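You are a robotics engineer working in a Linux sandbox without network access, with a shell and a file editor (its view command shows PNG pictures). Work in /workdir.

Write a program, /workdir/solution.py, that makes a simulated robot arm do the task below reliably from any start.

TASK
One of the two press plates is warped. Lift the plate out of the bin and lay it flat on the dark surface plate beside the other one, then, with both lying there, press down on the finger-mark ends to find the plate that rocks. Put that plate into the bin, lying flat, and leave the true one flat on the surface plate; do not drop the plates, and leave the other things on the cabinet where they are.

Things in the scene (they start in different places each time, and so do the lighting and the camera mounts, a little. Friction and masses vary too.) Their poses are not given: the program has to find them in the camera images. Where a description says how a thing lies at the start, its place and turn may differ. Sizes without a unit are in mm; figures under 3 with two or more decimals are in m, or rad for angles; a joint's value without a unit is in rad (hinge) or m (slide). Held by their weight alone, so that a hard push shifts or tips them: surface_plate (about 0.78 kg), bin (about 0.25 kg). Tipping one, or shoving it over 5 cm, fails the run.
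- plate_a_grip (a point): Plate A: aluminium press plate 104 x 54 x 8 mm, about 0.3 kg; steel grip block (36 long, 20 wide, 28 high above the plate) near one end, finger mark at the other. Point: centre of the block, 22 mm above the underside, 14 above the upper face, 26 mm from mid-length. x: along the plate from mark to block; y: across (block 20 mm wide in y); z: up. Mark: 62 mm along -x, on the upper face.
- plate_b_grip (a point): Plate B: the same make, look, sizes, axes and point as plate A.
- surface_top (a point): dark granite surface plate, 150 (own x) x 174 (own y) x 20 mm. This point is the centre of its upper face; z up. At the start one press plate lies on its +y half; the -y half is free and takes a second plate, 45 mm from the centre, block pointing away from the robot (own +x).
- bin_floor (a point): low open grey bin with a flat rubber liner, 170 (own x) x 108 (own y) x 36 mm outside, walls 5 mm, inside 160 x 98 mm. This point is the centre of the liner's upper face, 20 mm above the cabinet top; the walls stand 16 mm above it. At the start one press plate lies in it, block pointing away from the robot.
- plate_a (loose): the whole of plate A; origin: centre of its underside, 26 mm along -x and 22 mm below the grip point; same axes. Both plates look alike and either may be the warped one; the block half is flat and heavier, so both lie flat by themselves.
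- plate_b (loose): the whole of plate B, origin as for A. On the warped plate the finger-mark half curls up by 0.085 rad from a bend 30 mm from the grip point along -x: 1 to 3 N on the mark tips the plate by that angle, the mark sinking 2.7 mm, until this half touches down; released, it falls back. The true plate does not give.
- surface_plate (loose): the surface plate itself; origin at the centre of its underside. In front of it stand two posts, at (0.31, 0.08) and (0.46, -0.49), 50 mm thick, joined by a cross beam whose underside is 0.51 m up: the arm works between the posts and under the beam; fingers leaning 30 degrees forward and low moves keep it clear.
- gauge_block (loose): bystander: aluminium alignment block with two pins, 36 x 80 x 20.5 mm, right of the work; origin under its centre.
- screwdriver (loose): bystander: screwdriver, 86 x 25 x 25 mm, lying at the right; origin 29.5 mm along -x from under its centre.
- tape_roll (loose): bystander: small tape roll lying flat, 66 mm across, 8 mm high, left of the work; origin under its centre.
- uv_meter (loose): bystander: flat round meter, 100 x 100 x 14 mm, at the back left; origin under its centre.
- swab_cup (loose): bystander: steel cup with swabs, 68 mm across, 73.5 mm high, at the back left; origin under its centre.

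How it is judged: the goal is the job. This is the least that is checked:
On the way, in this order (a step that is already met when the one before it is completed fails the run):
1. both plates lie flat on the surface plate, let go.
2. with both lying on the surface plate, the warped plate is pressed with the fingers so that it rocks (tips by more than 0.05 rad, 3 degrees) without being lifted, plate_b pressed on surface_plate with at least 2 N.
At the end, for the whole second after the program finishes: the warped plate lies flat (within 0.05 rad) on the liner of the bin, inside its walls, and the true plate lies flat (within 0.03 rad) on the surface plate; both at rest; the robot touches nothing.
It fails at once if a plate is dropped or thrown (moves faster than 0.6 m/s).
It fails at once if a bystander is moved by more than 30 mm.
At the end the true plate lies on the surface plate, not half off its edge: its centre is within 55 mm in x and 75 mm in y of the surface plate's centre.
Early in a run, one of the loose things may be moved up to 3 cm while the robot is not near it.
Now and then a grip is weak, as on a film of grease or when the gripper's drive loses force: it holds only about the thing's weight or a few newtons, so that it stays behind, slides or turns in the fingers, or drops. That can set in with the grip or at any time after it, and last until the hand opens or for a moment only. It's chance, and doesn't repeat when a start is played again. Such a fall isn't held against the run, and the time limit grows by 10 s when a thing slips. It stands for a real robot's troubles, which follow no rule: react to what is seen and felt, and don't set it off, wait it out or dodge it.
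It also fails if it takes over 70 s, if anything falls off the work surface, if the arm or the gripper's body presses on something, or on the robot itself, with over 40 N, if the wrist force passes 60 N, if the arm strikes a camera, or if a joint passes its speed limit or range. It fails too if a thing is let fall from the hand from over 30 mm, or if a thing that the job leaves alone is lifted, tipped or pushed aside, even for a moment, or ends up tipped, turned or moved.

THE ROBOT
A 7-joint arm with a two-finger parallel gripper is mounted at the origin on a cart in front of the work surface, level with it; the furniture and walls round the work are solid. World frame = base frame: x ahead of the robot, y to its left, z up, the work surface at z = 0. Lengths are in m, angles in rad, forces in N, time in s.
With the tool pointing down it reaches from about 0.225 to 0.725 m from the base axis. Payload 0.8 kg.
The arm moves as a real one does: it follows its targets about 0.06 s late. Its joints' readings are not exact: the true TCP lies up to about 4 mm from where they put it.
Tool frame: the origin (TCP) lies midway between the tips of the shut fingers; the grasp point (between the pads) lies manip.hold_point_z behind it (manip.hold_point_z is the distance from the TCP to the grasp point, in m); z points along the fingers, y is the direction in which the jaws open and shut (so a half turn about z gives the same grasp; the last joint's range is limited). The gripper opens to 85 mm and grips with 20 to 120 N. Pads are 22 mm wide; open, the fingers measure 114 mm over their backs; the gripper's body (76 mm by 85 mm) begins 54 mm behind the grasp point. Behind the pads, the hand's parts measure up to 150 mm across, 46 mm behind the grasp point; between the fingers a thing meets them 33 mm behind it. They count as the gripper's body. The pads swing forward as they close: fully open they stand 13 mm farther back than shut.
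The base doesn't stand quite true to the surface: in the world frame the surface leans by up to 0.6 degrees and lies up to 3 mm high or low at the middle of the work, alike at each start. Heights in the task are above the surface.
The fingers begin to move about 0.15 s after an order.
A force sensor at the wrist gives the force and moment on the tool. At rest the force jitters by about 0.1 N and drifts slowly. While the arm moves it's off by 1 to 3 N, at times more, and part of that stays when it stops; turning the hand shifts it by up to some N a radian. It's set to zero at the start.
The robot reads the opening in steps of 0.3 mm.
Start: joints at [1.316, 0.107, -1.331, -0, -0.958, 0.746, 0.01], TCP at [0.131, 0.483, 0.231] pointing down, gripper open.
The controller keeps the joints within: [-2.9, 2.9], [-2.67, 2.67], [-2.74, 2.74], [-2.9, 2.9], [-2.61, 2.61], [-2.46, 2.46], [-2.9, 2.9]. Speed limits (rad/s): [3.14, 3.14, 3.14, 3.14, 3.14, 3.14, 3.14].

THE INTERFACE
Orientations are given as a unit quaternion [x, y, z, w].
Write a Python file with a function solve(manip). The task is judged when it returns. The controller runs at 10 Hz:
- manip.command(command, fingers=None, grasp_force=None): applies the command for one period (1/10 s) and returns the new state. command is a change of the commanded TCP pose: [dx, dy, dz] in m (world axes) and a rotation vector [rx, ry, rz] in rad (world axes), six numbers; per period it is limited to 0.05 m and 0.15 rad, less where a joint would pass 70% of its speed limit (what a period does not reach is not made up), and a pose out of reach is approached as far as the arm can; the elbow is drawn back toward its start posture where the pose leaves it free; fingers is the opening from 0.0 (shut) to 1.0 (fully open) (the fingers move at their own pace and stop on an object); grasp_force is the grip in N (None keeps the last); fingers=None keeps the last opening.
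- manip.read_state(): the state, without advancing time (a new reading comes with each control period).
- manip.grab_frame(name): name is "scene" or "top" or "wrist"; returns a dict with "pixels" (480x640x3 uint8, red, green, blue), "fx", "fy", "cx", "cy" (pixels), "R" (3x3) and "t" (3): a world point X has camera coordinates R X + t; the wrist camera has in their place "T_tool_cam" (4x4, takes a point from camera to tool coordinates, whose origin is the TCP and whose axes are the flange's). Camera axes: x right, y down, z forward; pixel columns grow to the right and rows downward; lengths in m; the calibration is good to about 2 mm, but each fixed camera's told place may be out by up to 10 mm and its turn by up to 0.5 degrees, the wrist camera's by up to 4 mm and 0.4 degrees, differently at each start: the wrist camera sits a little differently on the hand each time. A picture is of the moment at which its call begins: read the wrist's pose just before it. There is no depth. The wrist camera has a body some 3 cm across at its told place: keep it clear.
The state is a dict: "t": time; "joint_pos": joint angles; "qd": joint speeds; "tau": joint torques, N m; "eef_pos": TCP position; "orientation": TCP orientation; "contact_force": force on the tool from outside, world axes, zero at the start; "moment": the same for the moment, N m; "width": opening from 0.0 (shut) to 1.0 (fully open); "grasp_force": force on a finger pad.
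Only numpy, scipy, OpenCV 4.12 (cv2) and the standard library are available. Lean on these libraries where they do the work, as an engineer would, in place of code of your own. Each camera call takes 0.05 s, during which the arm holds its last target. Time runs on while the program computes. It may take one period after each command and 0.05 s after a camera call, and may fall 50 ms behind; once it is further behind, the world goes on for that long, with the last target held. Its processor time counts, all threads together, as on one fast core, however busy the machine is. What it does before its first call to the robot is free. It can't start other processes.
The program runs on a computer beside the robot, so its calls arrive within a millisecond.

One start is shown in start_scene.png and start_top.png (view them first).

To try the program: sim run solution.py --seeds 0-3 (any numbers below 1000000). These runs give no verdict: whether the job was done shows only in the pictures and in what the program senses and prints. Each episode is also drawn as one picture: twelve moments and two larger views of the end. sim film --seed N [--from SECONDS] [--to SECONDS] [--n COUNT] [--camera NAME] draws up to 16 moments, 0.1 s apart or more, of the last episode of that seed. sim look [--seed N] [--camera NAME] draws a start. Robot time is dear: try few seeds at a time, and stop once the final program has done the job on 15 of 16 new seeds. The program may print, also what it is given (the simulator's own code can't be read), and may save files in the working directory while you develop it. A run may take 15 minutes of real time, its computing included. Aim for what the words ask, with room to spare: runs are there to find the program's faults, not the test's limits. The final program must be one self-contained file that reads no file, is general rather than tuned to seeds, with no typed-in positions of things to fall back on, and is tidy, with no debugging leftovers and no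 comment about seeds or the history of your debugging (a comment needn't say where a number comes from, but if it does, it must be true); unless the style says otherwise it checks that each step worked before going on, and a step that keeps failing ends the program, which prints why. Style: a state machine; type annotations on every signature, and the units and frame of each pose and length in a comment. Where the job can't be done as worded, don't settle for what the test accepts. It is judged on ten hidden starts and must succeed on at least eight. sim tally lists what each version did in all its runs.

```bash
cd /workdir; ls -la; sim --help; nproc; python3 -V
```

View /workdir/start_scene.png

View /workdir/start_top.png

```text
total 908
drwxr-xr-x  3 agent agent   4096 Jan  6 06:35 .
drwxr-xr-x 23 root  root    4096 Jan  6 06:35 ..
drwxr-xr-x  2 agent agent   4096 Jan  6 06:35 pics
-rw-r--r--  1 agent agent 499762 Jan  1  1970 start_scene.png
-rw-r--r--  1 agent agent 410582 Jan  1  1970 start_top.png
usage: sim [-h] {run,look,film,tally} ...

positional arguments:
  {run,look,film,tally}

options:
  -h, --help            show this help message and exit
4
Python 3.13.15
```

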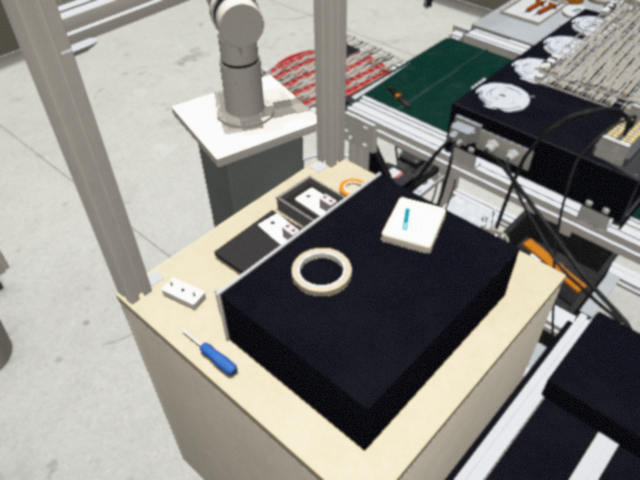

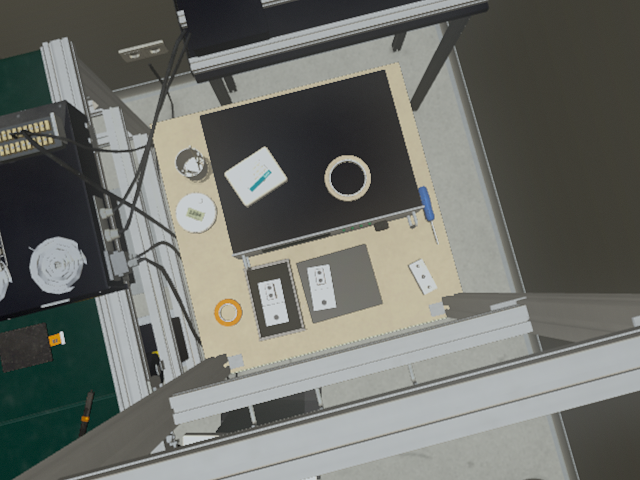

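```bash
cd /workdir; for c in run look film tally; do sim $c --help; done; ls pics; python3 -c "import numpy,scipy,cv2;print(numpy.__version__,scipy.__version__,cv2.__version__)"; python3 -c "import matplotlib"; sim tally
```

```text
usage: sim run [-h] [--seeds SEEDS] [--film] program

positional arguments:
  program

options:
  -h, --help     show this help message and exit
  --seeds SEEDS
  --film
usage: sim look [-h] [--seed SEED] [--camera CAMERA]

options:
  -h, --help       show this help message and exit
  --seed SEED
  --camera CAMERA
usage: sim film [-h] [--seed SEED] [--from START] [--to STOP] [--n N]
                [--camera CAMERA]

options:
  -h, --help       show this help message and exit
  --seed SEED
  --from START
  --to STOP
  --n N
  --camera CAMERA
usage: sim tally [-h] [program]

positional arguments:
  program

options:
  -h, --help  show this help message and exit
2.3.5 1.16.1 4.12.0
no runs yet
Traceback (most recent call last):
  File "<string>", line 1, in <module>
    import matplotlib
ModuleNotFoundError: No module named 'matplotlib'
```

```bash
cd /workdir; mkdir -p d; cat > probe0.py <<'E'
import numpy as np, cv2, pickle, time, os
def solve(manip):
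    s=manip.read_state(); print(s); print(manip.hold_point_z, [a for a in dir(manip) if not a.startswith('_')])
    fr={n:manip.grab_frame(n) for n in ("scene","top","wrist")}
    for n,f in fr.items(): print(n,{k:v for k,v in f.items() if k!='pixels'})
    k=len([f for f in os.listdir('d') if f.startswith('p0')])
    pickle.dump((s,fr),open(f'd/p0_{k}_{os.getpid()}.pkl','wb'))
E
time sim run probe0.py --seeds 0-3; ls d pics
```

```text
seed 0: ran (1.45 s)
  peaks (forces smoothed over 0.04 s; joint_speed as a share of its limit): {'wrist_N': 0.08, 'joint_speed': 0.0}
  printed:
    {'t': 0.0, 'joint_pos': array([ 1.31595560e+00,  1.06692766e-01, -1.34253774e+00,  1.24055543e-03,
           -9.60959687e-01,  7.46133648e-01,  1.01042242e-02]), 'qd': array([ 0.00135643, -0.00061935, -0.0003569 ,  0.00156342,  0.00064819,
            0.00150514,  0.00050065]), 'tau': array([ 1.74651917e-01, -2.79616686e+01,  2.15335814e+01, -7.43303061e-01,
            1.73978956e+00,  9.58203279e-02,  1.26452854e-02]), 'eef_pos': array([0.12909654, 0.47752992, 0.22549119]), 'orientation': array([ 0.79423966,  0.60755966, -0.00618362,  0.00404874]), 'contact_force': array([0., 0., 0.]), 'moment': array([-0.00193227, -0.00124986, -0.00290644]), 'grasp_force': 0.0, 'width': 1.001463700234192}
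    0.0187 ['MotionError', 'command', 'grab_frame', 'hold_point_z', 'read_state']
    scene {'fx': 586.0206514972339, 'fy': 586.0206514972339, 'cx': 325.77101465612265, 'cy': 251.18098905036197, 'R': array([[ 0.54237922,  0.84004522, -0.01219873],
           [ 0.58196324, -0.38614028, -0.7156916 ],
           [-0.60592373,  0.38107704, -0.6983099 ]]), 't': array([-0.19302978, -0.3630812 ,  1.65568781])}
    top {'fx': 569.1852657580449, 'fy': 569.1852657580449, 'cx': 313.14426356249356, 'cy': 243.0864979692941, 'R': array([[-1.78992572e-04, -9.99998196e-01,  1.89076267e-03],
           [-9.95985997e-01,  9.03350207e-06, -8.95091768e-02],
           [ 8.95089983e-02, -1.89919462e-03, -9.95984203e-01]]), 't': array([-0.12961364,  0.63369467,  1.31403387])}
    wrist {'fx': 435.6548290335554, 'fy': 435.6548290335554, 'cx': 319.2840767724471, 'cy': 245.05968819456228, 'T_tool_cam': array([[ 1.54985033e-04, -9.64606473e-01, -2.63693624e-01,
             6.67719463e-02],
           [ 9.99999618e-01,  3.76230154e-04, -7.88525203e-04,
            -1.14713612e-02],
           [ 8.59826008e-04, -2.63693402e-01,  9.64606164e-01,
            -1.43155834e-01],
           [ 0.00000000e+00,  0.00000000e+00,  0.00000000e+00,
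             1.00000000e+00]])}
seed 1: ran (1.45 s)
  peaks (forces smoothed over 0.04 s; joint_speed as a share of its limit): {'wrist_N': 0.08, 'joint_speed': 0.0}
  printed:
    {'t': 0.0, 'joint_pos': array([ 1.31595790e+00,  1.06694879e-01, -1.34254096e+00,  1.23825996e-03,
           -9.60959036e-01,  7.46139748e-01,  1.00996660e-02]), 'qd': array([ 0.00148262, -0.00029887,  0.00128947,  0.00230995,  0.00075651,
            0.00085012,  0.00074788]), 'tau': array([ 1.76497986e-01, -2.79479321e+01,  2.15401850e+01, -7.26951287e-01,
            1.75202587e+00,  1.01096109e-01,  1.24302087e-02]), 'eef_pos': array([0.12909561, 0.47752717, 0.22548875]), 'orientation': array([ 0.79423763,  0.60756224, -0.00618717,  0.00405294]), 'contact_force': array([0., 0., 0.]), 'moment': array([ 0.0028681 , -0.00656209,  0.00194146]), 'grasp_force': 0.0, 'width': 1.001463700234192}
    0.0187 ['MotionError', 'command', 'grab_frame', 'hold_point_z', 'read_state']
    scene {'fx': 586.0206514972339, 'fy': 586.0206514972339, 'cx': 325.77101465612265, 'cy': 251.18098905036197, 'R': array([[ 0.54330069,  0.83950539,  0.00742057],
           [ 0.60309201, -0.38412218, -0.6990924 ],
           [-0.58404143,  0.38429267, -0.71499284]]), 't': array([-0.23825044, -0.40858274,  1.64589501])}
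    top {'fx': 569.1852657580449, 'fy': 569.1852657580449, 'cx': 313.14426356249356, 'cy': 243.0864979692941, 'R': array([[-0.01916565, -0.99981113,  0.00322137],
           [-0.99767993,  0.01891408, -0.06539883],
           [ 0.06532555, -0.0044673 , -0.99785401]]), 't': array([-0.13091372,  0.59860811,  1.32129644])}
    wrist {'fx': 435.6548290335554, 'fy': 435.6548290335554, 'cx': 319.2840767724471, 'cy': 245.05968819456228, 'T_tool_cam': array([[ 1.54985033e-04, -9.64606473e-01, -2.63693624e-01,
             6.67717448e-02],
           [ 9.99999618e-01,  3.76230154e-04, -7.88525203e-04,
            -1.14691055e-02],
           [ 8.59826008e-04, -2.63693402e-01,  9.64606164e-01,
            -1.43157778e-01],
           [ 0.00000000e+00,  0.00000000e+00,  0.00000000e+00,
             1.00000000e+00]])}
seed 2: ran (1.45 s)
  peaks (forces smoothed over 0.04 s; joint_speed as a share of its limit): {'wrist_N': 0.08, 'joint_speed': 0.0}
  printed:
    {'t': 0.0, 'joint_pos': array([ 1.31596101e+00,  1.06694958e-01, -1.34253948e+00,  1.24034038e-03,
           -9.60961545e-01,  7.46141598e-01,  1.01012029e-02]), 'qd': array([2.75729699e-03, 4.54286355e-05, 8.74906922e-04, 9.34316905e-04,
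           6.49981224e-04, 4.09809288e-04, 4.81131042e-04]), 'tau': array([ 1.74404106e-01, -2.79605407e+01,  2.15196547e+01, -7.43452894e-01,
            1.74355282e+00,  9.67526050e-02, -2.21291778e-03]), 'eef_pos': array([0.12909304, 0.47752675, 0.2254892 ]), 'orientation': array([ 0.79423706,  0.60756296, -0.00618896,  0.00405305]), 'contact_force': array([0., 0., 0.]), 'moment': array([ 0.00072232,  0.0037684 , -0.00205241]), 'grasp_force': 0.0, 'width': 1.001463700234192}
    0.0187 ['MotionError', 'command', 'grab_frame', 'hold_point_z', 'read_state']
    scene {'fx': 586.0206514972339, 'fy': 586.0206514972339, 'cx': 325.77101465612265, 'cy': 251.18098905036197, 'R': array([[ 0.52481005,  0.85107982,  0.01541262],
           [ 0.61347669, -0.36561816, -0.69997836],
           [-0.59010233,  0.37681096, -0.71399772]]), 't': array([-0.1872378 , -0.39825869,  1.64488134])}
    top {'fx': 569.1852657580449, 'fy': 569.1852657580449, 'cx': 313.14426356249356, 'cy': 243.0864979692941, 'R': array([[-0.02995856, -0.99953328, -0.00597542],
           [-0.99560954,  0.03037026, -0.08853982],
           [ 0.08867997,  0.00329666, -0.99605472]]), 't': array([-0.12242848,  0.62335303,  1.34213282])}
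    wrist {'fx': 435.6548290335554, 'fy': 435.6548290335554, 'cx': 319.2840767724471, 'cy': 245.05968819456228, 'T_tool_cam': array([[ 1.54985033e-04, -9.64606473e-01, -2.63693624e-01,
             6.67706337e-02],
           [ 9.99999618e-01,  3.76230154e-04, -7.88525203e-04,
            -1.14681416e-02],
           [ 8.59826008e-04, -2.63693402e-01,  9.64606164e-01,
            -1.43159233e-01],
           [ 0.00000000e+00,  0.00000000e+00,  0.00000000e+00,
             1.00000000e+00]])}
seed 3: ran (1.45 s)
  peaks (forces smoothed over 0.04 s; joint_speed as a share of its limit): {'wrist_N': 0.08, 'joint_speed': 0.0}
  printed:
    {'t': 0.0, 'joint_pos': array([ 1.31595877e+00,  1.06694543e-01, -1.34254178e+00,  1.24007831e-03,
           -9.60955932e-01,  7.46138533e-01,  1.01019301e-02]), 'qd': array([ 0.00230686,  0.00021574,  0.00018747,  0.00113524,  0.00023191,
           -0.00032996,  0.0003686 ]), 'tau': array([ 1.88350240e-01, -2.79546747e+01,  2.15268264e+01, -7.55997796e-01,
            1.74319570e+00,  1.04725618e-01,  1.52970762e-02]), 'eef_pos': array([0.12909482, 0.47752878, 0.22548874]), 'orientation': array([ 0.794238  ,  0.60756179, -0.00618621,  0.00405106]), 'contact_force': array([0., 0., 0.]), 'moment': array([-0.00190885, -0.00265364, -0.00405788]), 'grasp_force': 0.0, 'width': 1.001463700234192}
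    0.0187 ['MotionError', 'command', 'grab_frame', 'hold_point_z', 'read_state']
    scene {'fx': 586.0206514972339, 'fy': 586.0206514972339, 'cx': 325.77101465612265, 'cy': 251.18098905036197, 'R': array([[ 0.52544456,  0.85063138,  0.01828312],
           [ 0.60898384, -0.36099584, -0.70627239],
           [-0.59417732,  0.38224111, -0.70770407]]), 't': array([-0.20739506, -0.3826814 ,  1.65276284])}
    top {'fx': 569.1852657580449, 'fy': 569.1852657580449, 'cx': 313.14426356249356, 'cy': 243.0864979692941, 'R': array([[-1.23388455e-02, -9.99923650e-01, -6.68877253e-04],
           [-9.97260233e-01,  1.23547672e-02, -7.29341370e-02],
           [ 7.29368323e-02, -2.32878361e-04, -9.97336535e-01]]), 't': array([-0.13864301,  0.61420306,  1.34435736])}
    wrist {'fx': 435.6548290335554, 'fy': 435.6548290335554, 'cx': 319.2840767724471, 'cy': 245.05968819456228, 'T_tool_cam': array([[ 1.54985033e-04, -9.64606473e-01, -2.63693624e-01,
             6.67708765e-02],
           [ 9.99999618e-01,  3.76230154e-04, -7.88525203e-04,
            -1.14705561e-02],
           [ 8.59826008e-04, -2.63693402e-01,  9.64606164e-01,
            -1.43157145e-01],
           [ 0.00000000e+00,  0.00000000e+00,  0.00000000e+00,
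             1.00000000e+00]])}
4 run
d:
p0_0_889.pkl
p0_1_899.pkl
p0_2_890.pkl
p0_3_893.pkl

pics:

real	0m6.668s
user	0m0.033s
sys	0m0.004s
```

```bash
cd /workdir; cat > v0.py <<'E'
import pickle,glob,cv2,numpy as np
rows=[];rows2=[]
for p in sorted(glob.glob('d/p0*')):
    s,fr=pickle.load(open(p,'rb'))
    f=fr['top']; print(-f['R'].T@f['t'], -fr['scene']['R'].T@fr['scene']['t'])
    # ortho view 1mm/px
    xs=0.75-np.arange(550)*.001; ys=0.2-np.arange(800)*.001
    X,Y=np.meshgrid(xs,ys,indexing='ij'); P=np.stack([X,Y,0*X+.025],-1)@f['R'].T+f['t']
    im=cv2.remap(f['pixels'],(f['fx']*P[...,0]/P[...,2]+f['cx']).astype('f4'),(f['fy']*P[...,1]/P[...,2]+f['cy']).astype('f4'),cv2.INTER_CUBIC).copy()
    for x in np.arange(.3,.75,.1): cv2.putText(im,f'{x:.1f}',(0,int((.75-x)*1000)),0,.4,(255,0,0))
    for y in np.arange(-.5,.2,.1): cv2.putText(im,f'|{y:.1f}',(int((.2-y)*1000),545),0,.4,(255,0,0))
    rows.append(im)
cv2.imwrite('d/a.png',np.vstack([np.hstack(rows[:2]),np.hstack(rows[2:])])[...,::-1])
cv2.imwrite('d/b.png',fr['wrist']['pixels'][...,::-1])
E
python3 v0.py; sim look --help; sim look --seed 0 --camera xx
```

View /workdir/d/a.png

View /workdir/d/b.png

```text
[ 0.51350997 -0.12712352  1.36572353] [ 1.31921578 -0.60899115  0.89397432]
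[ 0.51275643 -0.14590769  1.38548035] [ 1.3240556  -0.59348355  0.90318151]
[ 0.50839584 -0.13630849  1.35803094] [ 1.33712549 -0.58943855  0.89293401]
[ 0.49792815 -0.1457273   1.39129772] [ 1.31323501 -0.60606562  0.89855489]
usage: sim look [-h] [--seed SEED] [--camera CAMERA]

options:
  -h, --help       show this help message and exit
  --seed SEED
  --camera CAMERA
refused: cameras: scene, top, wrist
```

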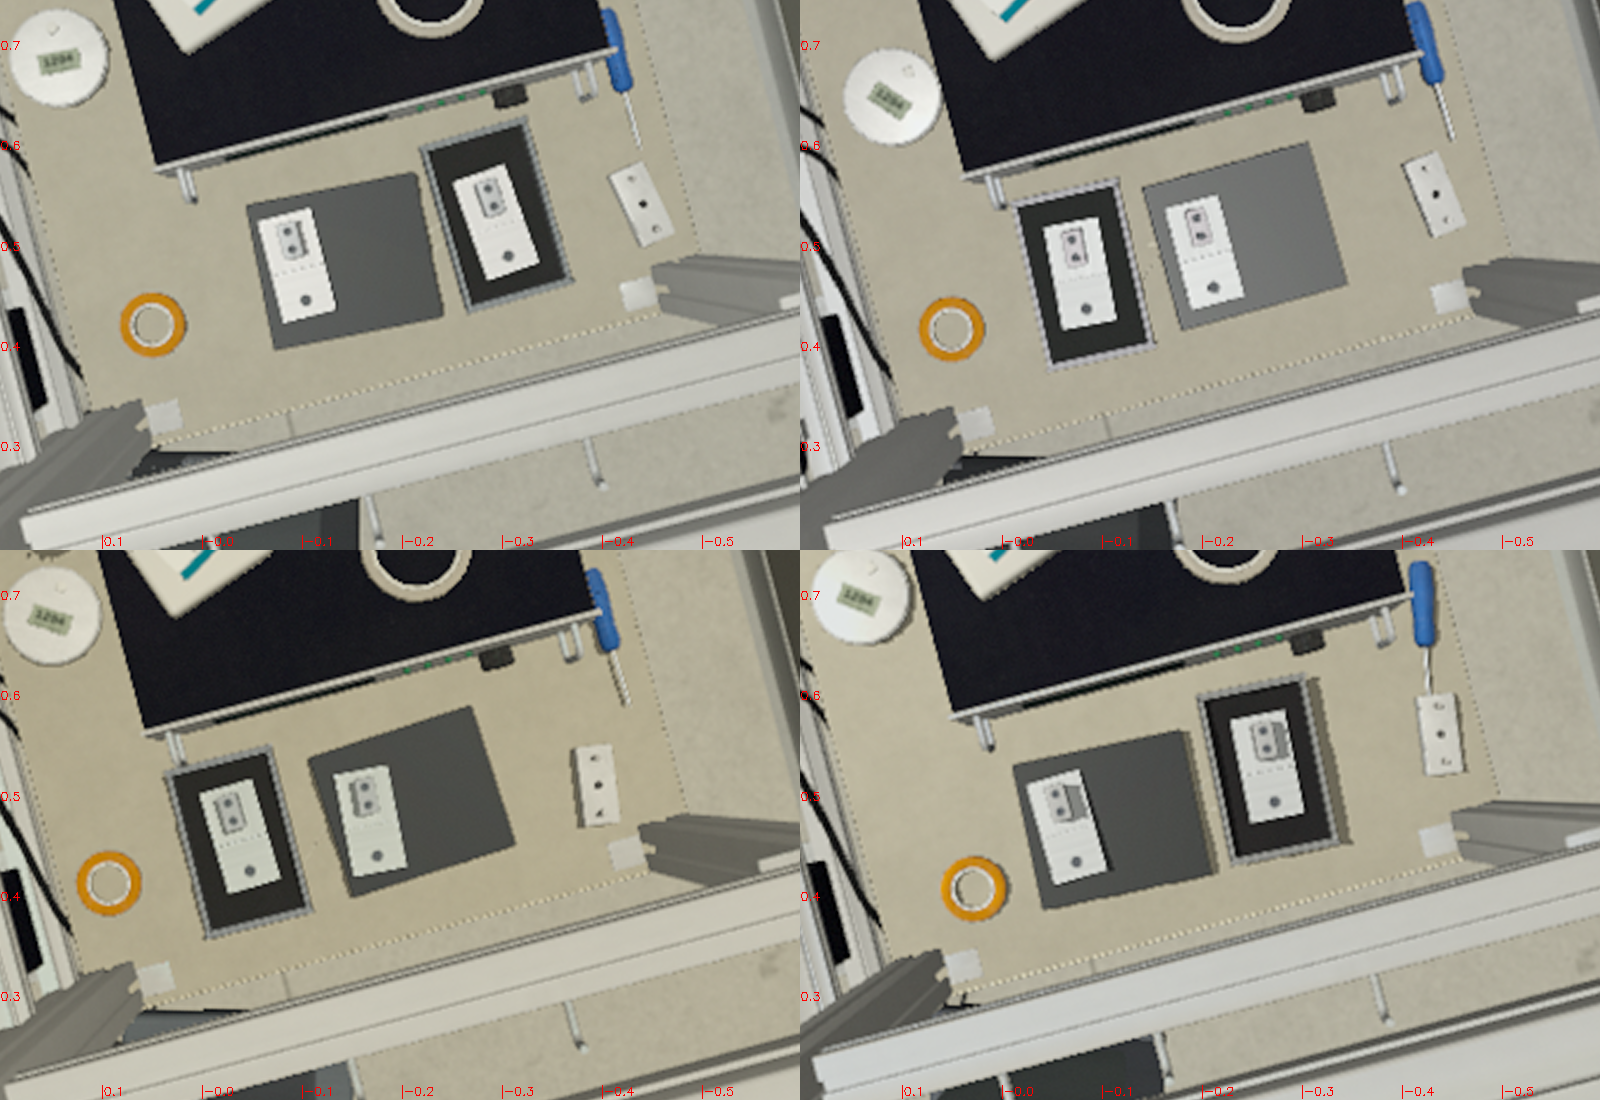

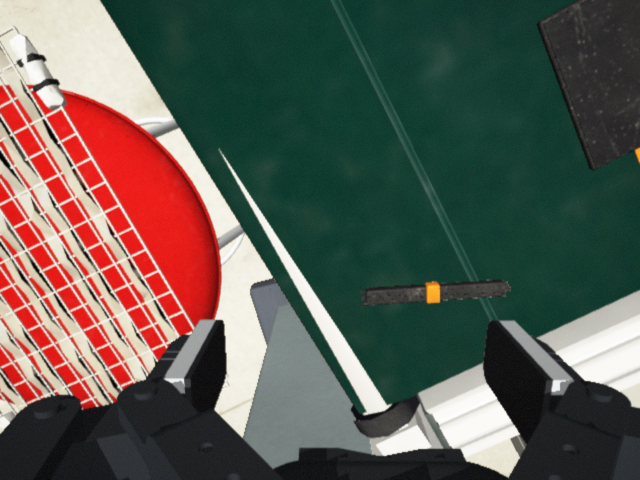

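```bash
cd /workdir; cat > probe1.py <<'E'
import numpy as np, cv2, pickle, time, os
from scipy.spatial.transform import Rotation as Ro
def solve(manip):
    log=[manip.read_state()]; fr=[]
    def go(d,n,f=None):
        for i in range(n): log.append(manip.command(np.array(d)/n,fingers=f))
        for i in range(4): log.append(manip.command(np.zeros(6)))
        fr.append((log[-1],manip.grab_frame('scene'),manip.grab_frame('wrist')))
        print(np.round(log[-1]['eef_pos'],4),np.round(log[-1]['joint_pos'],3),np.round(log[-1]['contact_force'],1),log[-1]['width'])
    go([0,0,.08,0,0,0],6,0.5)
    go([0,0,0,0,0,.6],6,0.25)
    go([0,0,0,0,0,-.6],6,0)
    go([0,0,0,0,.4,0],6)
    go([0,0,0,0,-.4,0],6)
    go([0,0,0,.5,0,0],6)
    go([0,0,0,-.5,0,0],6)
    go([-.06,-.2,0,0,0,0],10)
    go([-0.0,-.05,-.05,0,0,0],6)
    go([-0.01,-.04,0,0,0,0],6)
    pickle.dump((log,fr),open(f'd/p1.pkl','wb'))
E
time sim run probe1.py --seeds 0; ls pics
```

```text
seed 0: ran (12.7 s)
  peaks (forces smoothed over 0.04 s; joint_speed as a share of its limit): {'wrist_N': 3.95, 'joint_speed': 0.32}
  printed:
    [0.1308 0.4824 0.3116] [ 1.316  0.118 -1.142  0.    -0.986  0.896  0.01 ] [ 0.1  0.2 -0.1] 0.4989110070257612
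    [0.1308 0.4825 0.3112] [ 1.316  0.118 -1.143  0.    -0.984  0.897 -0.59 ] [-3.5 -0.2 -0.2] 0.2512763466042155
    [0.131  0.4825 0.311 ] [ 1.316  0.118 -1.143 -0.    -0.983  0.897  0.01 ] [ 0.1  0.  -0.1] 0.0
    [0.1306 0.4828 0.3107] [ 1.031  0.266 -1.037  0.379 -0.985  1.038 -0.14 ] [-0.5  0.2 -0.7] 0.0
    [0.1307 0.4824 0.3124] [ 1.315e+00  1.160e-01 -1.142e+00  1.000e-03 -9.830e-01  8.990e-01
      1.000e-02] [-0.2  0.4 -0.2] 0.0
    [0.1313 0.4818 0.3101] [ 1.156 -0.38  -1.688  0.197 -0.961  0.416 -0.142] [-0.2 -0.1  3. ] 0.0
    [0.1305 0.4833 0.3115] [ 1.317e+00  1.200e-01 -1.140e+00  1.000e-03 -9.880e-01  8.930e-01
      1.000e-02] [ 0.1 -0.1 -0.4] 0.0
    [0.0713 0.2834 0.3116] [ 1.342 -0.495 -1.626 -0.    -1.268  0.74   0.036] [-0.1  0.7 -0.1] 0.0
    [0.0708 0.2326 0.2609] [ 1.296 -0.675 -1.843 -0.    -1.333  0.641 -0.01 ] [0.1 0.4 0.1] 0.0
    [0.061  0.1928 0.2613] [ 1.29  -0.804 -1.897 -0.    -1.411  0.636 -0.016] [-0.2  0.3  0.2] 0.0
seed 0 drawn, picture: /workdir/pics/film_5_0.png
1 run
film_5_0.png

real	0m17.154s
user	0m0.020s
sys	0m0.011s
```

View /workdir/pics/film_5_0.png

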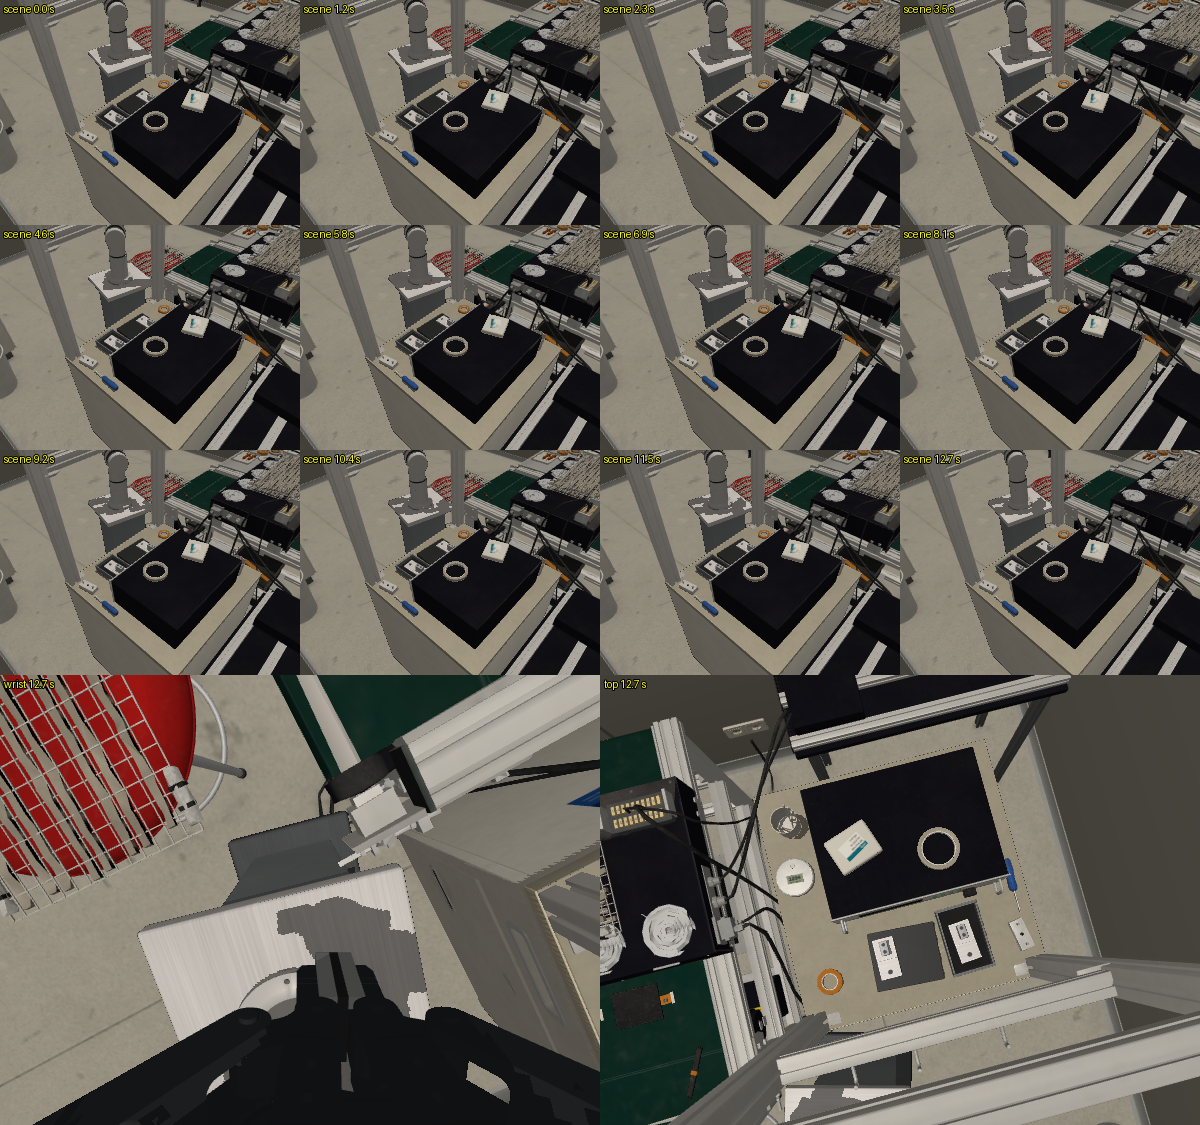

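```bash
cd /workdir; cat > fit.py <<'E'
import pickle,numpy as np
from scipy.spatial.transform import Rotation as Ro
from scipy.optimize import least_squares
log,fr=pickle.load(open('d/p1.pkl','rb'))
Q=np.array([s['joint_pos'] for s in log]);P=np.array([s['eef_pos'] for s in log]);R=Ro.from_quat([s['orientation'] for s in log])
import itertools
def fk(q,L,ax,off):
    Rm=np.eye(3);p=np.zeros(3);pts=[]
    for i in range(7):
        Rm=Rm@Ro.from_rotvec(ax[i]*q[i]).as_matrix(); p=p+Rm@np.array([off[i],0,L[i]]); pts.append(p)
    return p,Rm,pts
z=np.array([0,0,1.]);y=np.array([0,1.,0])
ax=[z,y,-y,z,-y,y,z]
E=Ro.from_matrix([fk(q,np.zeros(7),ax,np.zeros(7))[1] for q in Q]).inv()*R
print(E.as_rotvec()[::20])
r=least_squares(lambda x:np.r_[np.concatenate([fk(q,x[:7],ax,x[7:])[0]-p for q,p in zip(Q,P)]),1e-4*x],np.r_[np.ones(7)*.1,np.zeros(7)])
print(r.x.round(4),np.abs(r.fun).max())
for i in (0,-1): print(np.round(fk(Q[i],r.x[:7],ax,r.x[7:])[2],3))
for s in log[:14]+log[70:86]: print(round(s['t'],2),s['eef_pos'].round(4),s['contact_force'].round(2),round(s['width'],3))
E
python3 fit.py
```

```text
[[-3.54236644e-17  6.81224316e-17  3.14159265e+00]
 [-3.34140527e-16 -1.79502607e-16  3.14159265e+00]
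 [ 0.00000000e+00 -4.35983562e-17  3.14159265e+00]
 [-8.71967125e-17  8.71967125e-17  3.14159265e+00]
 [-2.08454641e-16  7.35722261e-17  3.14159265e+00]
 [-4.85287172e-16 -8.66857942e-17  3.14159265e+00]]
[ 0.2799  0.2964  0.2055  0.2097  0.1106  0.1532  0.1569 -0.0009 -0.0103
  0.0171 -0.0244  0.0243 -0.0217  0.0097] 0.005420422568347141
[[-0.    -0.001  0.28 ]
 [ 0.005  0.02   0.576]
 [ 0.057  0.219  0.584]
 [ 0.109  0.418  0.633]
 [ 0.123  0.472  0.535]
 [ 0.127  0.49   0.381]
 [ 0.124  0.479  0.224]]
[[-0.    -0.001  0.28 ]
 [-0.061 -0.213  0.478]
 [-0.009 -0.03   0.557]
 [ 0.04   0.138  0.676]
 [ 0.053  0.183  0.572]
 [ 0.059  0.204  0.419]
 [ 0.056  0.195  0.262]]
0.0 [0.1291 0.4775 0.2255] [0. 0. 0.] 1.001
0.1 [0.1285 0.4762 0.2286] [-0.61 -0.43 -2.41] 1.001
0.2 [0.1299 0.4804 0.2477] [-0.68  1.25  0.65] 0.936
0.3 [0.1304 0.4822 0.2642] [-0.43  0.1   0.66] 0.776
0.4 [0.13   0.4814 0.2773] [-0.75 -0.13  0.16] 0.605
0.5 [0.1303 0.4819 0.2917] [-0.05  0.06  0.38] 0.499
0.6 [0.1301 0.4817 0.3048] [-0.58 -0.13 -0.15] 0.499
0.7 [0.1308 0.4833 0.3148] [-0.4   0.47  1.81] 0.499
0.8 [0.1304 0.482  0.3119] [-0.47  0.14 -0.69] 0.499
0.9 [0.1306 0.4824 0.3115] [-0.2   0.06  0.15] 0.499
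1.0 [0.1308 0.4824 0.3116] [ 0.14  0.17 -0.15] 0.499
1.2 [0.1308 0.4823 0.3115] [ 0.15  0.64 -0.12] 0.499
1.3 [0.1307 0.4822 0.3112] [-1.64  0.07 -0.27] 0.43
1.4 [0.1308 0.4823 0.3116] [-1.54  1.03 -0.27] 0.262
7.6 [0.1305 0.4833 0.3115] [ 0.08 -0.06 -0.38] 0.0
7.8 [0.1291 0.4764 0.3093] [ 1.24  3.49 -1.16] 0.0
7.9 [0.1225 0.4536 0.3122] [-0.08  1.08  1.13] 0.0
8.0 [0.1166 0.4339 0.3138] [-0.79 -0.08  0.25] 0.0
8.1 [0.1106 0.4136 0.3135] [0.09 0.31 0.33] 0.0
8.2 [0.1045 0.3937 0.314 ] [-0.77  0.58  0.44] 0.0
8.3 [0.0985 0.3736 0.3142] [ 0.41 -0.08  0.06] 0.0
8.4 [0.0925 0.3536 0.3144] [-0.12 -0.07  0.79] 0.0
8.5 [0.0864 0.3336 0.3146] [-0.06  0.43  0.07] 0.0
8.6 [0.0804 0.3136 0.3147] [ 0.21 -0.42 -0.31] 0.0
8.7 [0.0744 0.2936 0.3148] [-0.17 -0.43  0.42] 0.0
8.8 [0.0704 0.2804 0.3169] [-0.98 -3.32  1.26] 0.0
8.9 [0.0709 0.2824 0.3131] [-0.77 -1.35 -1.23] 0.0
9.0 [0.0714 0.2834 0.3126] [-0.19  0.01  0.84] 0.0
9.1 [0.0713 0.2834 0.3116] [-0.12  0.67 -0.07] 0.0
9.3 [0.0712 0.2812 0.3077] [0.24 2.04 0.2 ] 0.0
```

```bash
cd /workdir; cat > fit.py <<'E'
import pickle,numpy as np
from scipy.spatial.transform import Rotation as Ro
from scipy.optimize import least_squares
log,fr=pickle.load(open('d/p1.pkl','rb'))
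Q=np.array([s['joint_pos'] for s in log]);P=np.array([s['eef_pos'] for s in log])
z=np.array([0,0,1.]);y=np.array([0,1.,0])
ax=[z,y,-y,z,-y,y,z]
def Rs(q):
    Rm=np.eye(3);o=[]
    for i in range(7):
        Rm=Rm@Ro.from_rotvec(ax[i]*q[i]).as_matrix();o.append(Rm)
    return o
cols=[(0,2),(0,0),(1,2),(1,0),(2,0),(2,1),(3,2),(3,0),(3,1),(4,2),(4,0),(6,2),(5,0),(6,0),(6,1)]
A=np.concatenate([np.stack([Rs(q)[i][:,j] for i,j in cols],1) for q in Q])
x=np.linalg.lstsq(A,P.ravel(),rcond=1e-7)[0]
print([(c,round(v,4)) for c,v in zip(cols,x)],np.abs(A@x-P.ravel()).max(),np.linalg.svd(A)[1])
r=(A@x-P.ravel()).reshape(-1,3); print((r[::3]*1000).round(1))
E
python3 fit.py
```

```text
[((0, 2), np.float64(0.2798)), ((0, 0), np.float64(0.0)), ((1, 2), np.float64(0.3001)), ((1, 0), np.float64(0.0)), ((2, 0), np.float64(-0.0)), ((2, 1), np.float64(0.0055)), ((3, 2), np.float64(0.3925)), ((3, 0), np.float64(0.0)), ((3, 1), np.float64(-0.0105)), ((4, 2), np.float64(0.1164)), ((4, 0), np.float64(-0.0)), ((6, 2), np.float64(0.3138)), ((5, 0), np.float64(0.0)), ((6, 0), np.float64(0.0)), ((6, 1), np.float64(0.0))] 2.7478019859472624e-15 [25.40719438 24.19097649 17.68605664  3.33217466  3.2870278   1.89121203
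  1.44137033  1.28791465  0.94214152  0.89198912  0.6570725   0.25737751
  0.21579305  0.11840197  0.10856929]
[[-0.  0. -0.]
 [-0.  0. -0.]
 [-0.  0. -0.]
 [-0.  0. -0.]
 [-0. -0. -0.]
 [-0. -0. -0.]
 [-0. -0. -0.]
 [-0. -0. -0.]
 [-0. -0. -0.]
 [-0.  0. -0.]
 [-0.  0. -0.]
 [-0.  0. -0.]
 [-0.  0.  0.]
 [-0.  0.  0.]
 [-0.  0.  0.]
 [-0.  0.  0.]
 [-0.  0. -0.]
 [-0.  0. -0.]
 [-0.  0. -0.]
 [-0.  0. -0.]
 [-0.  0.  0.]
 [-0.  0.  0.]
 [-0. -0. -0.]
 [-0.  0. -0.]
 [-0.  0. -0.]
 [-0.  0. -0.]
 [-0.  0. -0.]
 [-0.  0.  0.]
 [-0.  0. -0.]
 [-0.  0. -0.]
 [-0.  0. -0.]
 [-0.  0. -0.]
 [-0.  0. -0.]
 [-0.  0. -0.]
 [-0.  0. -0.]]
```

```bash
cd /workdir; cat > kin.py <<'E'
import numpy as np
from scipy.spatial.transform import Rotation as Ro
z=np.array([0,0,1.]);y=np.array([0,1.,0]);ax=[z,y,-y,z,-y,y,z]
off=[[0,0,.2798],[0,0,.3001],[0,.0055,0],[0,-.0105,.3925],[0,0,.1164],[0,0,0],[0,0,.3138]]
def pts(q):
    R=np.eye(3);p=np.zeros(3);o=[]
    for i in range(7):
        R=R@Ro.from_rotvec(ax[i]*q[i]).as_matrix();p=p+R@off[i];o.append(p)
    return np.array(o)[[0,1,3,4,6]],R@np.diag([-1,-1,1])
A=np.array([.31,.08]);B=np.array([.46,-.49]);v=(B-A)/np.linalg.norm(B-A);u=np.array([-v[1],v[0]])
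def boxd(P,c,h): return np.linalg.norm(np.maximum(np.abs(P-c)-h,0),axis=-1)
def clear(q):
    p,R=pts(q);t=np.linspace(0,1,15)[:,None]
    P=np.concatenate([p[i]+(p[i+1]-p[i])*t for i in range(4)]);cam=p[4]+R@[.067,-.011,-.143]
    P=np.vstack([P,cam]);L=np.c_[(P[:,:2]-A)@u,(P[:,:2]-A)@v,P[:,2]]
    post=np.minimum(boxd(L,[0,0,.5],[.025,.025,.5]),boxd(L,[0,.589,.5],[.025,.025,.5]));beam=boxd(L,[0,.3,.535],[.025,.3,.025])
    return post[:-1].min(),beam[:-1].min(),min(post[-1],beam[-1])
E
cat > probe2.py <<'E'
import numpy as np, cv2, pickle, time, os
from scipy.spatial.transform import Rotation as Ro, Slerp
def ori(yaw,lean): return Ro.from_euler('z',yaw)*Ro.from_euler('y',-lean)*Ro.from_euler('x',np.pi)
def solve(manip):
    log=[manip.read_state()]; fr=[]; top=manip.grab_frame('top')
    for i in range(3): log.append(manip.command(np.zeros(6)))
    c=[log[-1]['eef_pos'].copy(),Ro.from_quat(log[-1]['orientation'])]
    def to(p,R,f=None):
        log.append(manip.command(np.r_[p-c[0],(R*c[1].inv()).as_rotvec()],fingers=f)); c[0]=np.array(p);c[1]=R; log[-1]['cmd']=c[0]
    def line(p,R,n,f=None):
        p0,R0=c; rv=(R*R0.inv()).as_rotvec()
        for i in range(1,n+1):
            s=i/n;s=s*s*(3-2*s); to(p0+(np.array(p)-p0)*s,Ro.from_rotvec(rv*s)*R0,f)
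    def snap(n=4,f=None):
        for i in range(n): to(c[0],c[1],f)
        s=manip.read_state();fr.append((s,manip.grab_frame('wrist'),manip.grab_frame('top'),manip.grab_frame('scene')))
        print(round(s['t'],1),np.round(s['eef_pos']-c[0],4),np.round(s['joint_pos'],2),np.round(s['contact_force'],1))
    a0=np.arctan2(c[0][1],c[0][0]); r=.18
    line([r*np.cos(a0),r*np.sin(a0),.2],ori(a0,0),14)
    a1=-.35
    for i in range(1,18):
        s=i/17;s=s*s*(3-2*s);a=a0+(a1-a0)*s
        to(np.array([r*np.cos(a),r*np.sin(a),.2-.04*s]),ori(a,0))
    L=np.radians(30)
    line([.40,-.17,.13],ori(.25,L),15);snap()
    line([.46,-.07,.10],ori(.25,L),10);snap()
    line([.50,-.26,.10],ori(.25,L),12,.6);snap()
    line([.45,-.17,.09],ori(.25,L),10,0.);snap(6)
    snap(6,.25)
    pickle.dump((log,top,fr),open(f'd/p2_{abs(top["t"][0])*1e6:.0f}.pkl','wb'))
E
time sim run probe2.py --seeds 0; cat > v2.py <<'E'
import pickle,glob,cv2,numpy as np,kin,sys
log,top,fr=pickle.load(open(sorted(glob.glob('d/p2*'))[0],'rb'))
for s in log[4::2]: print(round(s['t'],1),s['eef_pos'].round(3),((s['eef_pos']-s['cmd'])*1000).round(1),s['joint_pos'].round(2),np.round(kin.clear(s['joint_pos']),3),s['contact_force'].round(1))
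cv2.imwrite('d/a.png',np.vstack([np.hstack([f[1]['pixels'] for f in fr[:3]]),np.hstack([f[1]['pixels'] for f in fr[3:5]]+[fr[1][3]['pixels']])])[...,::-1])
E
python3 v2.py
```

View /workdir/d/a.png

```text
seed 0: ran (12.6 s)
  peaks (forces smoothed over 0.04 s; joint_speed as a share of its limit): {'wrist_N': 1.61, 'joint_speed': 0.46}
  printed:
    5.3 [0.0016 0.005  0.0052] [-0.82 -0.44 -2.14  0.5  -0.94  0.27 -1.2 ] [ 4.  -3.7  3.3]
    6.9 [0.0022 0.0049 0.0063] [-0.42 -0.41 -2.19  0.4  -0.86  0.1  -0.83] [ 3.5 -3.9  3.5]
    8.7 [0.0014 0.005  0.0051] [-0.78  0.05 -1.81  0.53 -0.74  0.32 -1.25] [ 3.8 -4.6  3. ]
    10.4 [0.0019 0.0049 0.006 ] [-0.71 -0.25 -2.1   0.51 -0.83  0.2  -1.17] [ 3.9 -4.   3.4]
    11.2 [0.0019 0.005  0.0059] [-0.71 -0.25 -2.1   0.51 -0.83  0.2  -1.17] [ 3.9 -3.9  3.2]
seed 0 drawn, picture: /workdir/pics/film_6_0.png
1 run
0.5 [0.129 0.477 0.226] [1.1 3.8 0.7] [ 1.32  0.1  -1.35  0.   -0.96  0.74  0.01] [0.244 0.259 0.471] [ 0.3  0.6 -0.3]
0.7 [0.123 0.456 0.227] [ 4.1 14.3  4.7] [ 1.32  0.03 -1.42  0.   -0.99  0.71  0.01] [0.244 0.259 0.451] [-0.   2.1  0.1]
0.8 [0.11  0.408 0.224] [ 5.4 19.   6.3] [ 1.32 -0.13 -1.56  0.   -1.05  0.66  0.01] [0.244 0.26  0.411] [ 0.4 -0.1  0.1]
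1.1 [0.094 0.347 0.22 ] [ 5.6 21.   7.6] [ 1.32 -0.33 -1.73  0.   -1.13  0.6   0.01] [0.243 0.26  0.363] [-0.1  0.5  0.2]
1.2 [0.076 0.283 0.216] [ 5.2 20.2  8.1] [ 1.32 -0.55 -1.88  0.   -1.23  0.56  0.02] [0.243 0.259 0.319] [-0.5 -0.1  0.2]
1.4 [0.061 0.226 0.211] [ 4.3 16.7  8. ] [ 1.33 -0.75 -2.    0.   -1.33  0.54  0.02] [0.243 0.261 0.287] [-0.5 -1.3  0.1]
1.6 [0.051 0.188 0.208] [ 2.6 10.3  7.3] [ 1.33 -0.89 -2.07  0.   -1.42  0.54  0.03] [0.244 0.256 0.271] [-0.2 -0.4  0.8]
1.9 [0.049 0.178 0.206] [-0.7  5.4  6.8] [ 1.33 -0.93 -2.08  0.   -1.44  0.53  0.03] [0.243 0.255 0.267] [-0.5 -0.2  0.1]
2.0 [0.065 0.174 0.204] [-5.3  8.3  7.2] [ 1.24 -0.93 -2.09 -0.   -1.44  0.52  0.03] [0.228 0.242 0.246] [0.9 0.4 0.2]
2.2 [0.095 0.159 0.199] [-7.7 11.7  7.2] [ 1.06 -0.93 -2.1  -0.   -1.44  0.51  0.04] [0.194 0.21  0.202] [1.4 0.1 0.8]
2.5 [0.131 0.131 0.193] [-7.2 15.6  7.5] [ 0.82 -0.93 -2.12 -0.   -1.44  0.5   0.04] [0.152 0.168 0.14 ] [ 2.4  0.1 -0.2]
2.6 [0.161 0.089 0.186] [-4.  18.4  7.6] [ 0.54 -0.94 -2.13 -0.   -1.44  0.49  0.05] [0.118 0.13  0.073] [ 4.3 -2.2  0.1]
2.9 [0.179 0.041 0.179] [ 0.1 18.5  7.4] [ 0.26 -0.95 -2.15 -0.   -1.44  0.48  0.06] [0.112 0.119 0.047] [ 5.1 -4.7  0.7]
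3.0 [ 0.182 -0.005  0.173] [ 3.1 15.9  7.1] [ 0.   -0.96 -2.17 -0.   -1.44  0.47  0.06] [0.123 0.128 0.065] [ 4.9 -6.6  0.7]
3.2 [ 0.176 -0.04   0.168] [ 3.7 11.3  6.5] [-0.19 -0.96 -2.19 -0.   -1.45  0.46  0.06] [0.146 0.142 0.107] [ 4.7 -7.3  0.4]
3.5 [ 0.171 -0.056  0.166] [2.1 5.7 5.7] [-0.28 -0.96 -2.19 -0.   -1.45  0.45  0.06] [0.16  0.151 0.129] [ 4.  -7.8  0.2]
3.6 [ 0.177 -0.06   0.165] [-3.3  7.3  6.6] [-0.3  -0.96 -2.19  0.   -1.44  0.44  0.03] [0.159 0.151 0.13 ] [ 3.8 -6.8 -0.1]
3.9 [ 0.202 -0.071  0.162] [-7.7  9.8  7.2] [-0.37 -0.93 -2.2   0.03 -1.39  0.41 -0.09] [0.15  0.148 0.131] [ 4.9 -6.5  0.9]
4.0 [ 0.24  -0.089  0.157] [-10.7  11.3   7.2] [-0.47 -0.88 -2.2   0.08 -1.31  0.36 -0.29] [0.148 0.145 0.139] [ 4.7 -5.9  1.4]
4.2 [ 0.284 -0.109  0.15 ] [-12.   11.8   6.8] [-0.59 -0.8  -2.2   0.17 -1.21  0.31 -0.52] [0.159 0.144 0.156] [ 4.6 -6.   2.4]
4.5 [ 0.327 -0.129  0.141] [-12.9  12.5   3.6] [-0.7  -0.68 -2.2   0.28 -1.1   0.28 -0.78] [0.182 0.146 0.179] [ 4.7 -4.2  1.3]
4.7 [ 0.366 -0.148  0.136] [-10.3  11.1   2.5] [-0.77 -0.56 -2.18  0.39 -1.01  0.27 -1.  ] [0.208 0.149 0.202] [ 4.6 -4.6  2.2]
4.8 [ 0.391 -0.16   0.132] [-5.7  8.3  1.3] [-0.81 -0.47 -2.16  0.47 -0.95  0.27 -1.15] [0.228 0.152 0.218] [ 4.  -5.1  2.4]
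5.0 [ 0.4   -0.164  0.132] [-0.4  6.4  2.1] [-0.82 -0.44 -2.15  0.5  -0.94  0.27 -1.2 ] [0.233 0.152 0.221] [ 3.8 -4.3  3. ]
5.2 [ 0.401 -0.164  0.134] [1.  5.8 4.3] [-0.82 -0.44 -2.15  0.5  -0.94  0.27 -1.2 ] [0.234 0.151 0.219] [ 3.6 -4.4  3.2]
5.6 [ 0.403 -0.165  0.136] [1.  2.4 6.6] [-0.82 -0.45 -2.14  0.5  -0.94  0.27 -1.19] [0.235 0.15  0.217] [ 3.3 -4.6  3.1]
5.8 [ 0.412 -0.15   0.133] [-1.3 -1.5  9. ] [-0.77 -0.45 -2.16  0.49 -0.93  0.24 -1.15] [0.222 0.142 0.212] [ 3.9 -4.5  3.2]
6.0 [ 0.428 -0.123  0.125] [-2.4 -2.6  9.9] [-0.66 -0.45 -2.17  0.47 -0.92  0.19 -1.05] [0.2   0.129 0.191] [ 4.4 -3.6  3.5]
6.2 [ 0.445 -0.093  0.117] [-1.9 -1.1 10.2] [-0.54 -0.44 -2.18  0.44 -0.9   0.15 -0.95] [0.176 0.113 0.172] [ 3.7 -3.8  3.5]
6.4 [ 0.458 -0.07   0.11 ] [-0.2  3.   8.9] [-0.45 -0.42 -2.18  0.41 -0.87  0.11 -0.86] [0.157 0.101 0.16 ] [ 3.6 -3.5  2.9]
6.6 [ 0.462 -0.064  0.107] [2.1 6.  6.9] [-0.42 -0.41 -2.18  0.4  -0.86  0.1  -0.84] [0.152 0.098 0.158] [ 3.7 -3.8  3.2]
6.8 [ 0.462 -0.065  0.107] [2.3 5.  6.5] [-0.42 -0.41 -2.18  0.4  -0.86  0.1  -0.83] [0.152 0.098 0.159] [ 3.6 -3.8  3.1]
7.2 [ 0.461 -0.066  0.105] [0.6 7.3 5. ] [-0.43 -0.4  -2.19  0.4  -0.86  0.11 -0.84] [0.154 0.099 0.159] [ 4.  -3.2  4. ]
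7.3 [ 0.465 -0.086  0.104] [-1.1 14.2  4.2] [-0.48 -0.36 -2.16  0.42 -0.84  0.13 -0.9 ] [0.174 0.101 0.177] [ 4.5 -3.1  4. ]
7.5 [ 0.473 -0.124  0.104] [-2.1 17.4  3.5] [-0.57 -0.28 -2.1   0.46 -0.81  0.18 -1.01] [0.202 0.104 0.213] [ 4.4 -3.1  3. ]
7.8 [ 0.483 -0.171  0.103] [-2.4 17.4  2.9] [-0.66 -0.16 -2.01  0.5  -0.78  0.23 -1.12] [0.221 0.107 0.258] [ 3.2 -3.8  3.4]
8.0 [ 0.492 -0.216  0.102] [-2.1 14.6  2.1] [-0.73 -0.05 -1.91  0.52 -0.75  0.28 -1.19] [0.233 0.109 0.25 ] [ 3.4 -4.1  3.5]
8.2 [ 0.498 -0.247  0.101] [-1.1  9.   1.3] [-0.77  0.03 -1.84  0.53 -0.73  0.31 -1.23] [0.2   0.111 0.219] [ 3.4 -5.2  2.9]
8.3 [ 0.501 -0.255  0.104] [1.2 4.6 3.8] [-0.78  0.05 -1.81  0.53 -0.73  0.32 -1.25] [0.192 0.11  0.211] [ 3.7 -4.8  3.6]
8.6 [ 0.501 -0.254  0.104] [1.1 5.6 4.3] [-0.78  0.05 -1.81  0.53 -0.73  0.32 -1.25] [0.192 0.11  0.211] [ 4.  -3.8  3. ]
8.9 [ 0.502 -0.255  0.106] [3.  2.5 6.6] [-0.78  0.04 -1.81  0.53 -0.74  0.32 -1.25] [0.192 0.109 0.211] [ 3.7 -4.4  2.7]
9.1 [ 0.495 -0.242  0.105] [ 5.4 -1.   7.4] [-0.78  0.   -1.85  0.53 -0.75  0.3  -1.24] [0.207 0.112 0.225] [ 3.6 -4.4  2.7]
9.3 [ 0.482 -0.217  0.104] [ 7.  -2.   8.6] [-0.76 -0.08 -1.93  0.53 -0.77  0.27 -1.22] [0.234 0.119 0.249] [ 3.9 -4.4  2.8]
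9.5 [ 0.467 -0.19   0.101] [ 6.5 -0.9  8.9] [-0.74 -0.16 -2.02  0.52 -0.8   0.23 -1.2 ] [0.235 0.126 0.256] [ 3.5 -3.7  3.3]
9.7 [ 0.456 -0.17   0.099] [4.8 2.4 8.7] [-0.72 -0.23 -2.08  0.52 -0.82  0.21 -1.18] [0.232 0.131 0.245] [ 3.9 -3.3  3.2]
9.9 [ 0.452 -0.165  0.097] [2.3 5.2 6.9] [-0.71 -0.25 -2.1   0.51 -0.83  0.2  -1.17] [0.231 0.133 0.239] [ 3.7 -3.5  3.2]
10.1 [ 0.452 -0.165  0.097] [2.2 4.8 6.6] [-0.71 -0.25 -2.1   0.51 -0.83  0.2  -1.17] [0.231 0.133 0.239] [ 3.9 -4.1  3.3]
10.3 [ 0.452 -0.165  0.096] [1.9 5.  6. ] [-0.71 -0.25 -2.1   0.51 -0.83  0.2  -1.17] [0.231 0.133 0.239] [ 4.  -4.1  3.4]
10.7 [ 0.452 -0.165  0.096] [1.9 4.9 5.9] [-0.71 -0.25 -2.1   0.51 -0.83  0.2  -1.17] [0.231 0.133 0.239] [ 4.  -3.9  3.4]
10.8 [ 0.452 -0.165  0.096] [1.9 5.  5.9] [-0.71 -0.25 -2.1   0.51 -0.83  0.2  -1.17] [0.231 0.133 0.239] [ 3.9 -3.9  3.3]
11.1 [ 0.452 -0.165  0.096] [1.9 5.  5.9] [-0.71 -0.25 -2.1   0.51 -0.83  0.2  -1.17] [0.231 0.133 0.239] [ 4.  -3.9  3.3]

real	0m16.131s
user	0m0.020s
sys	0m0.008s
```

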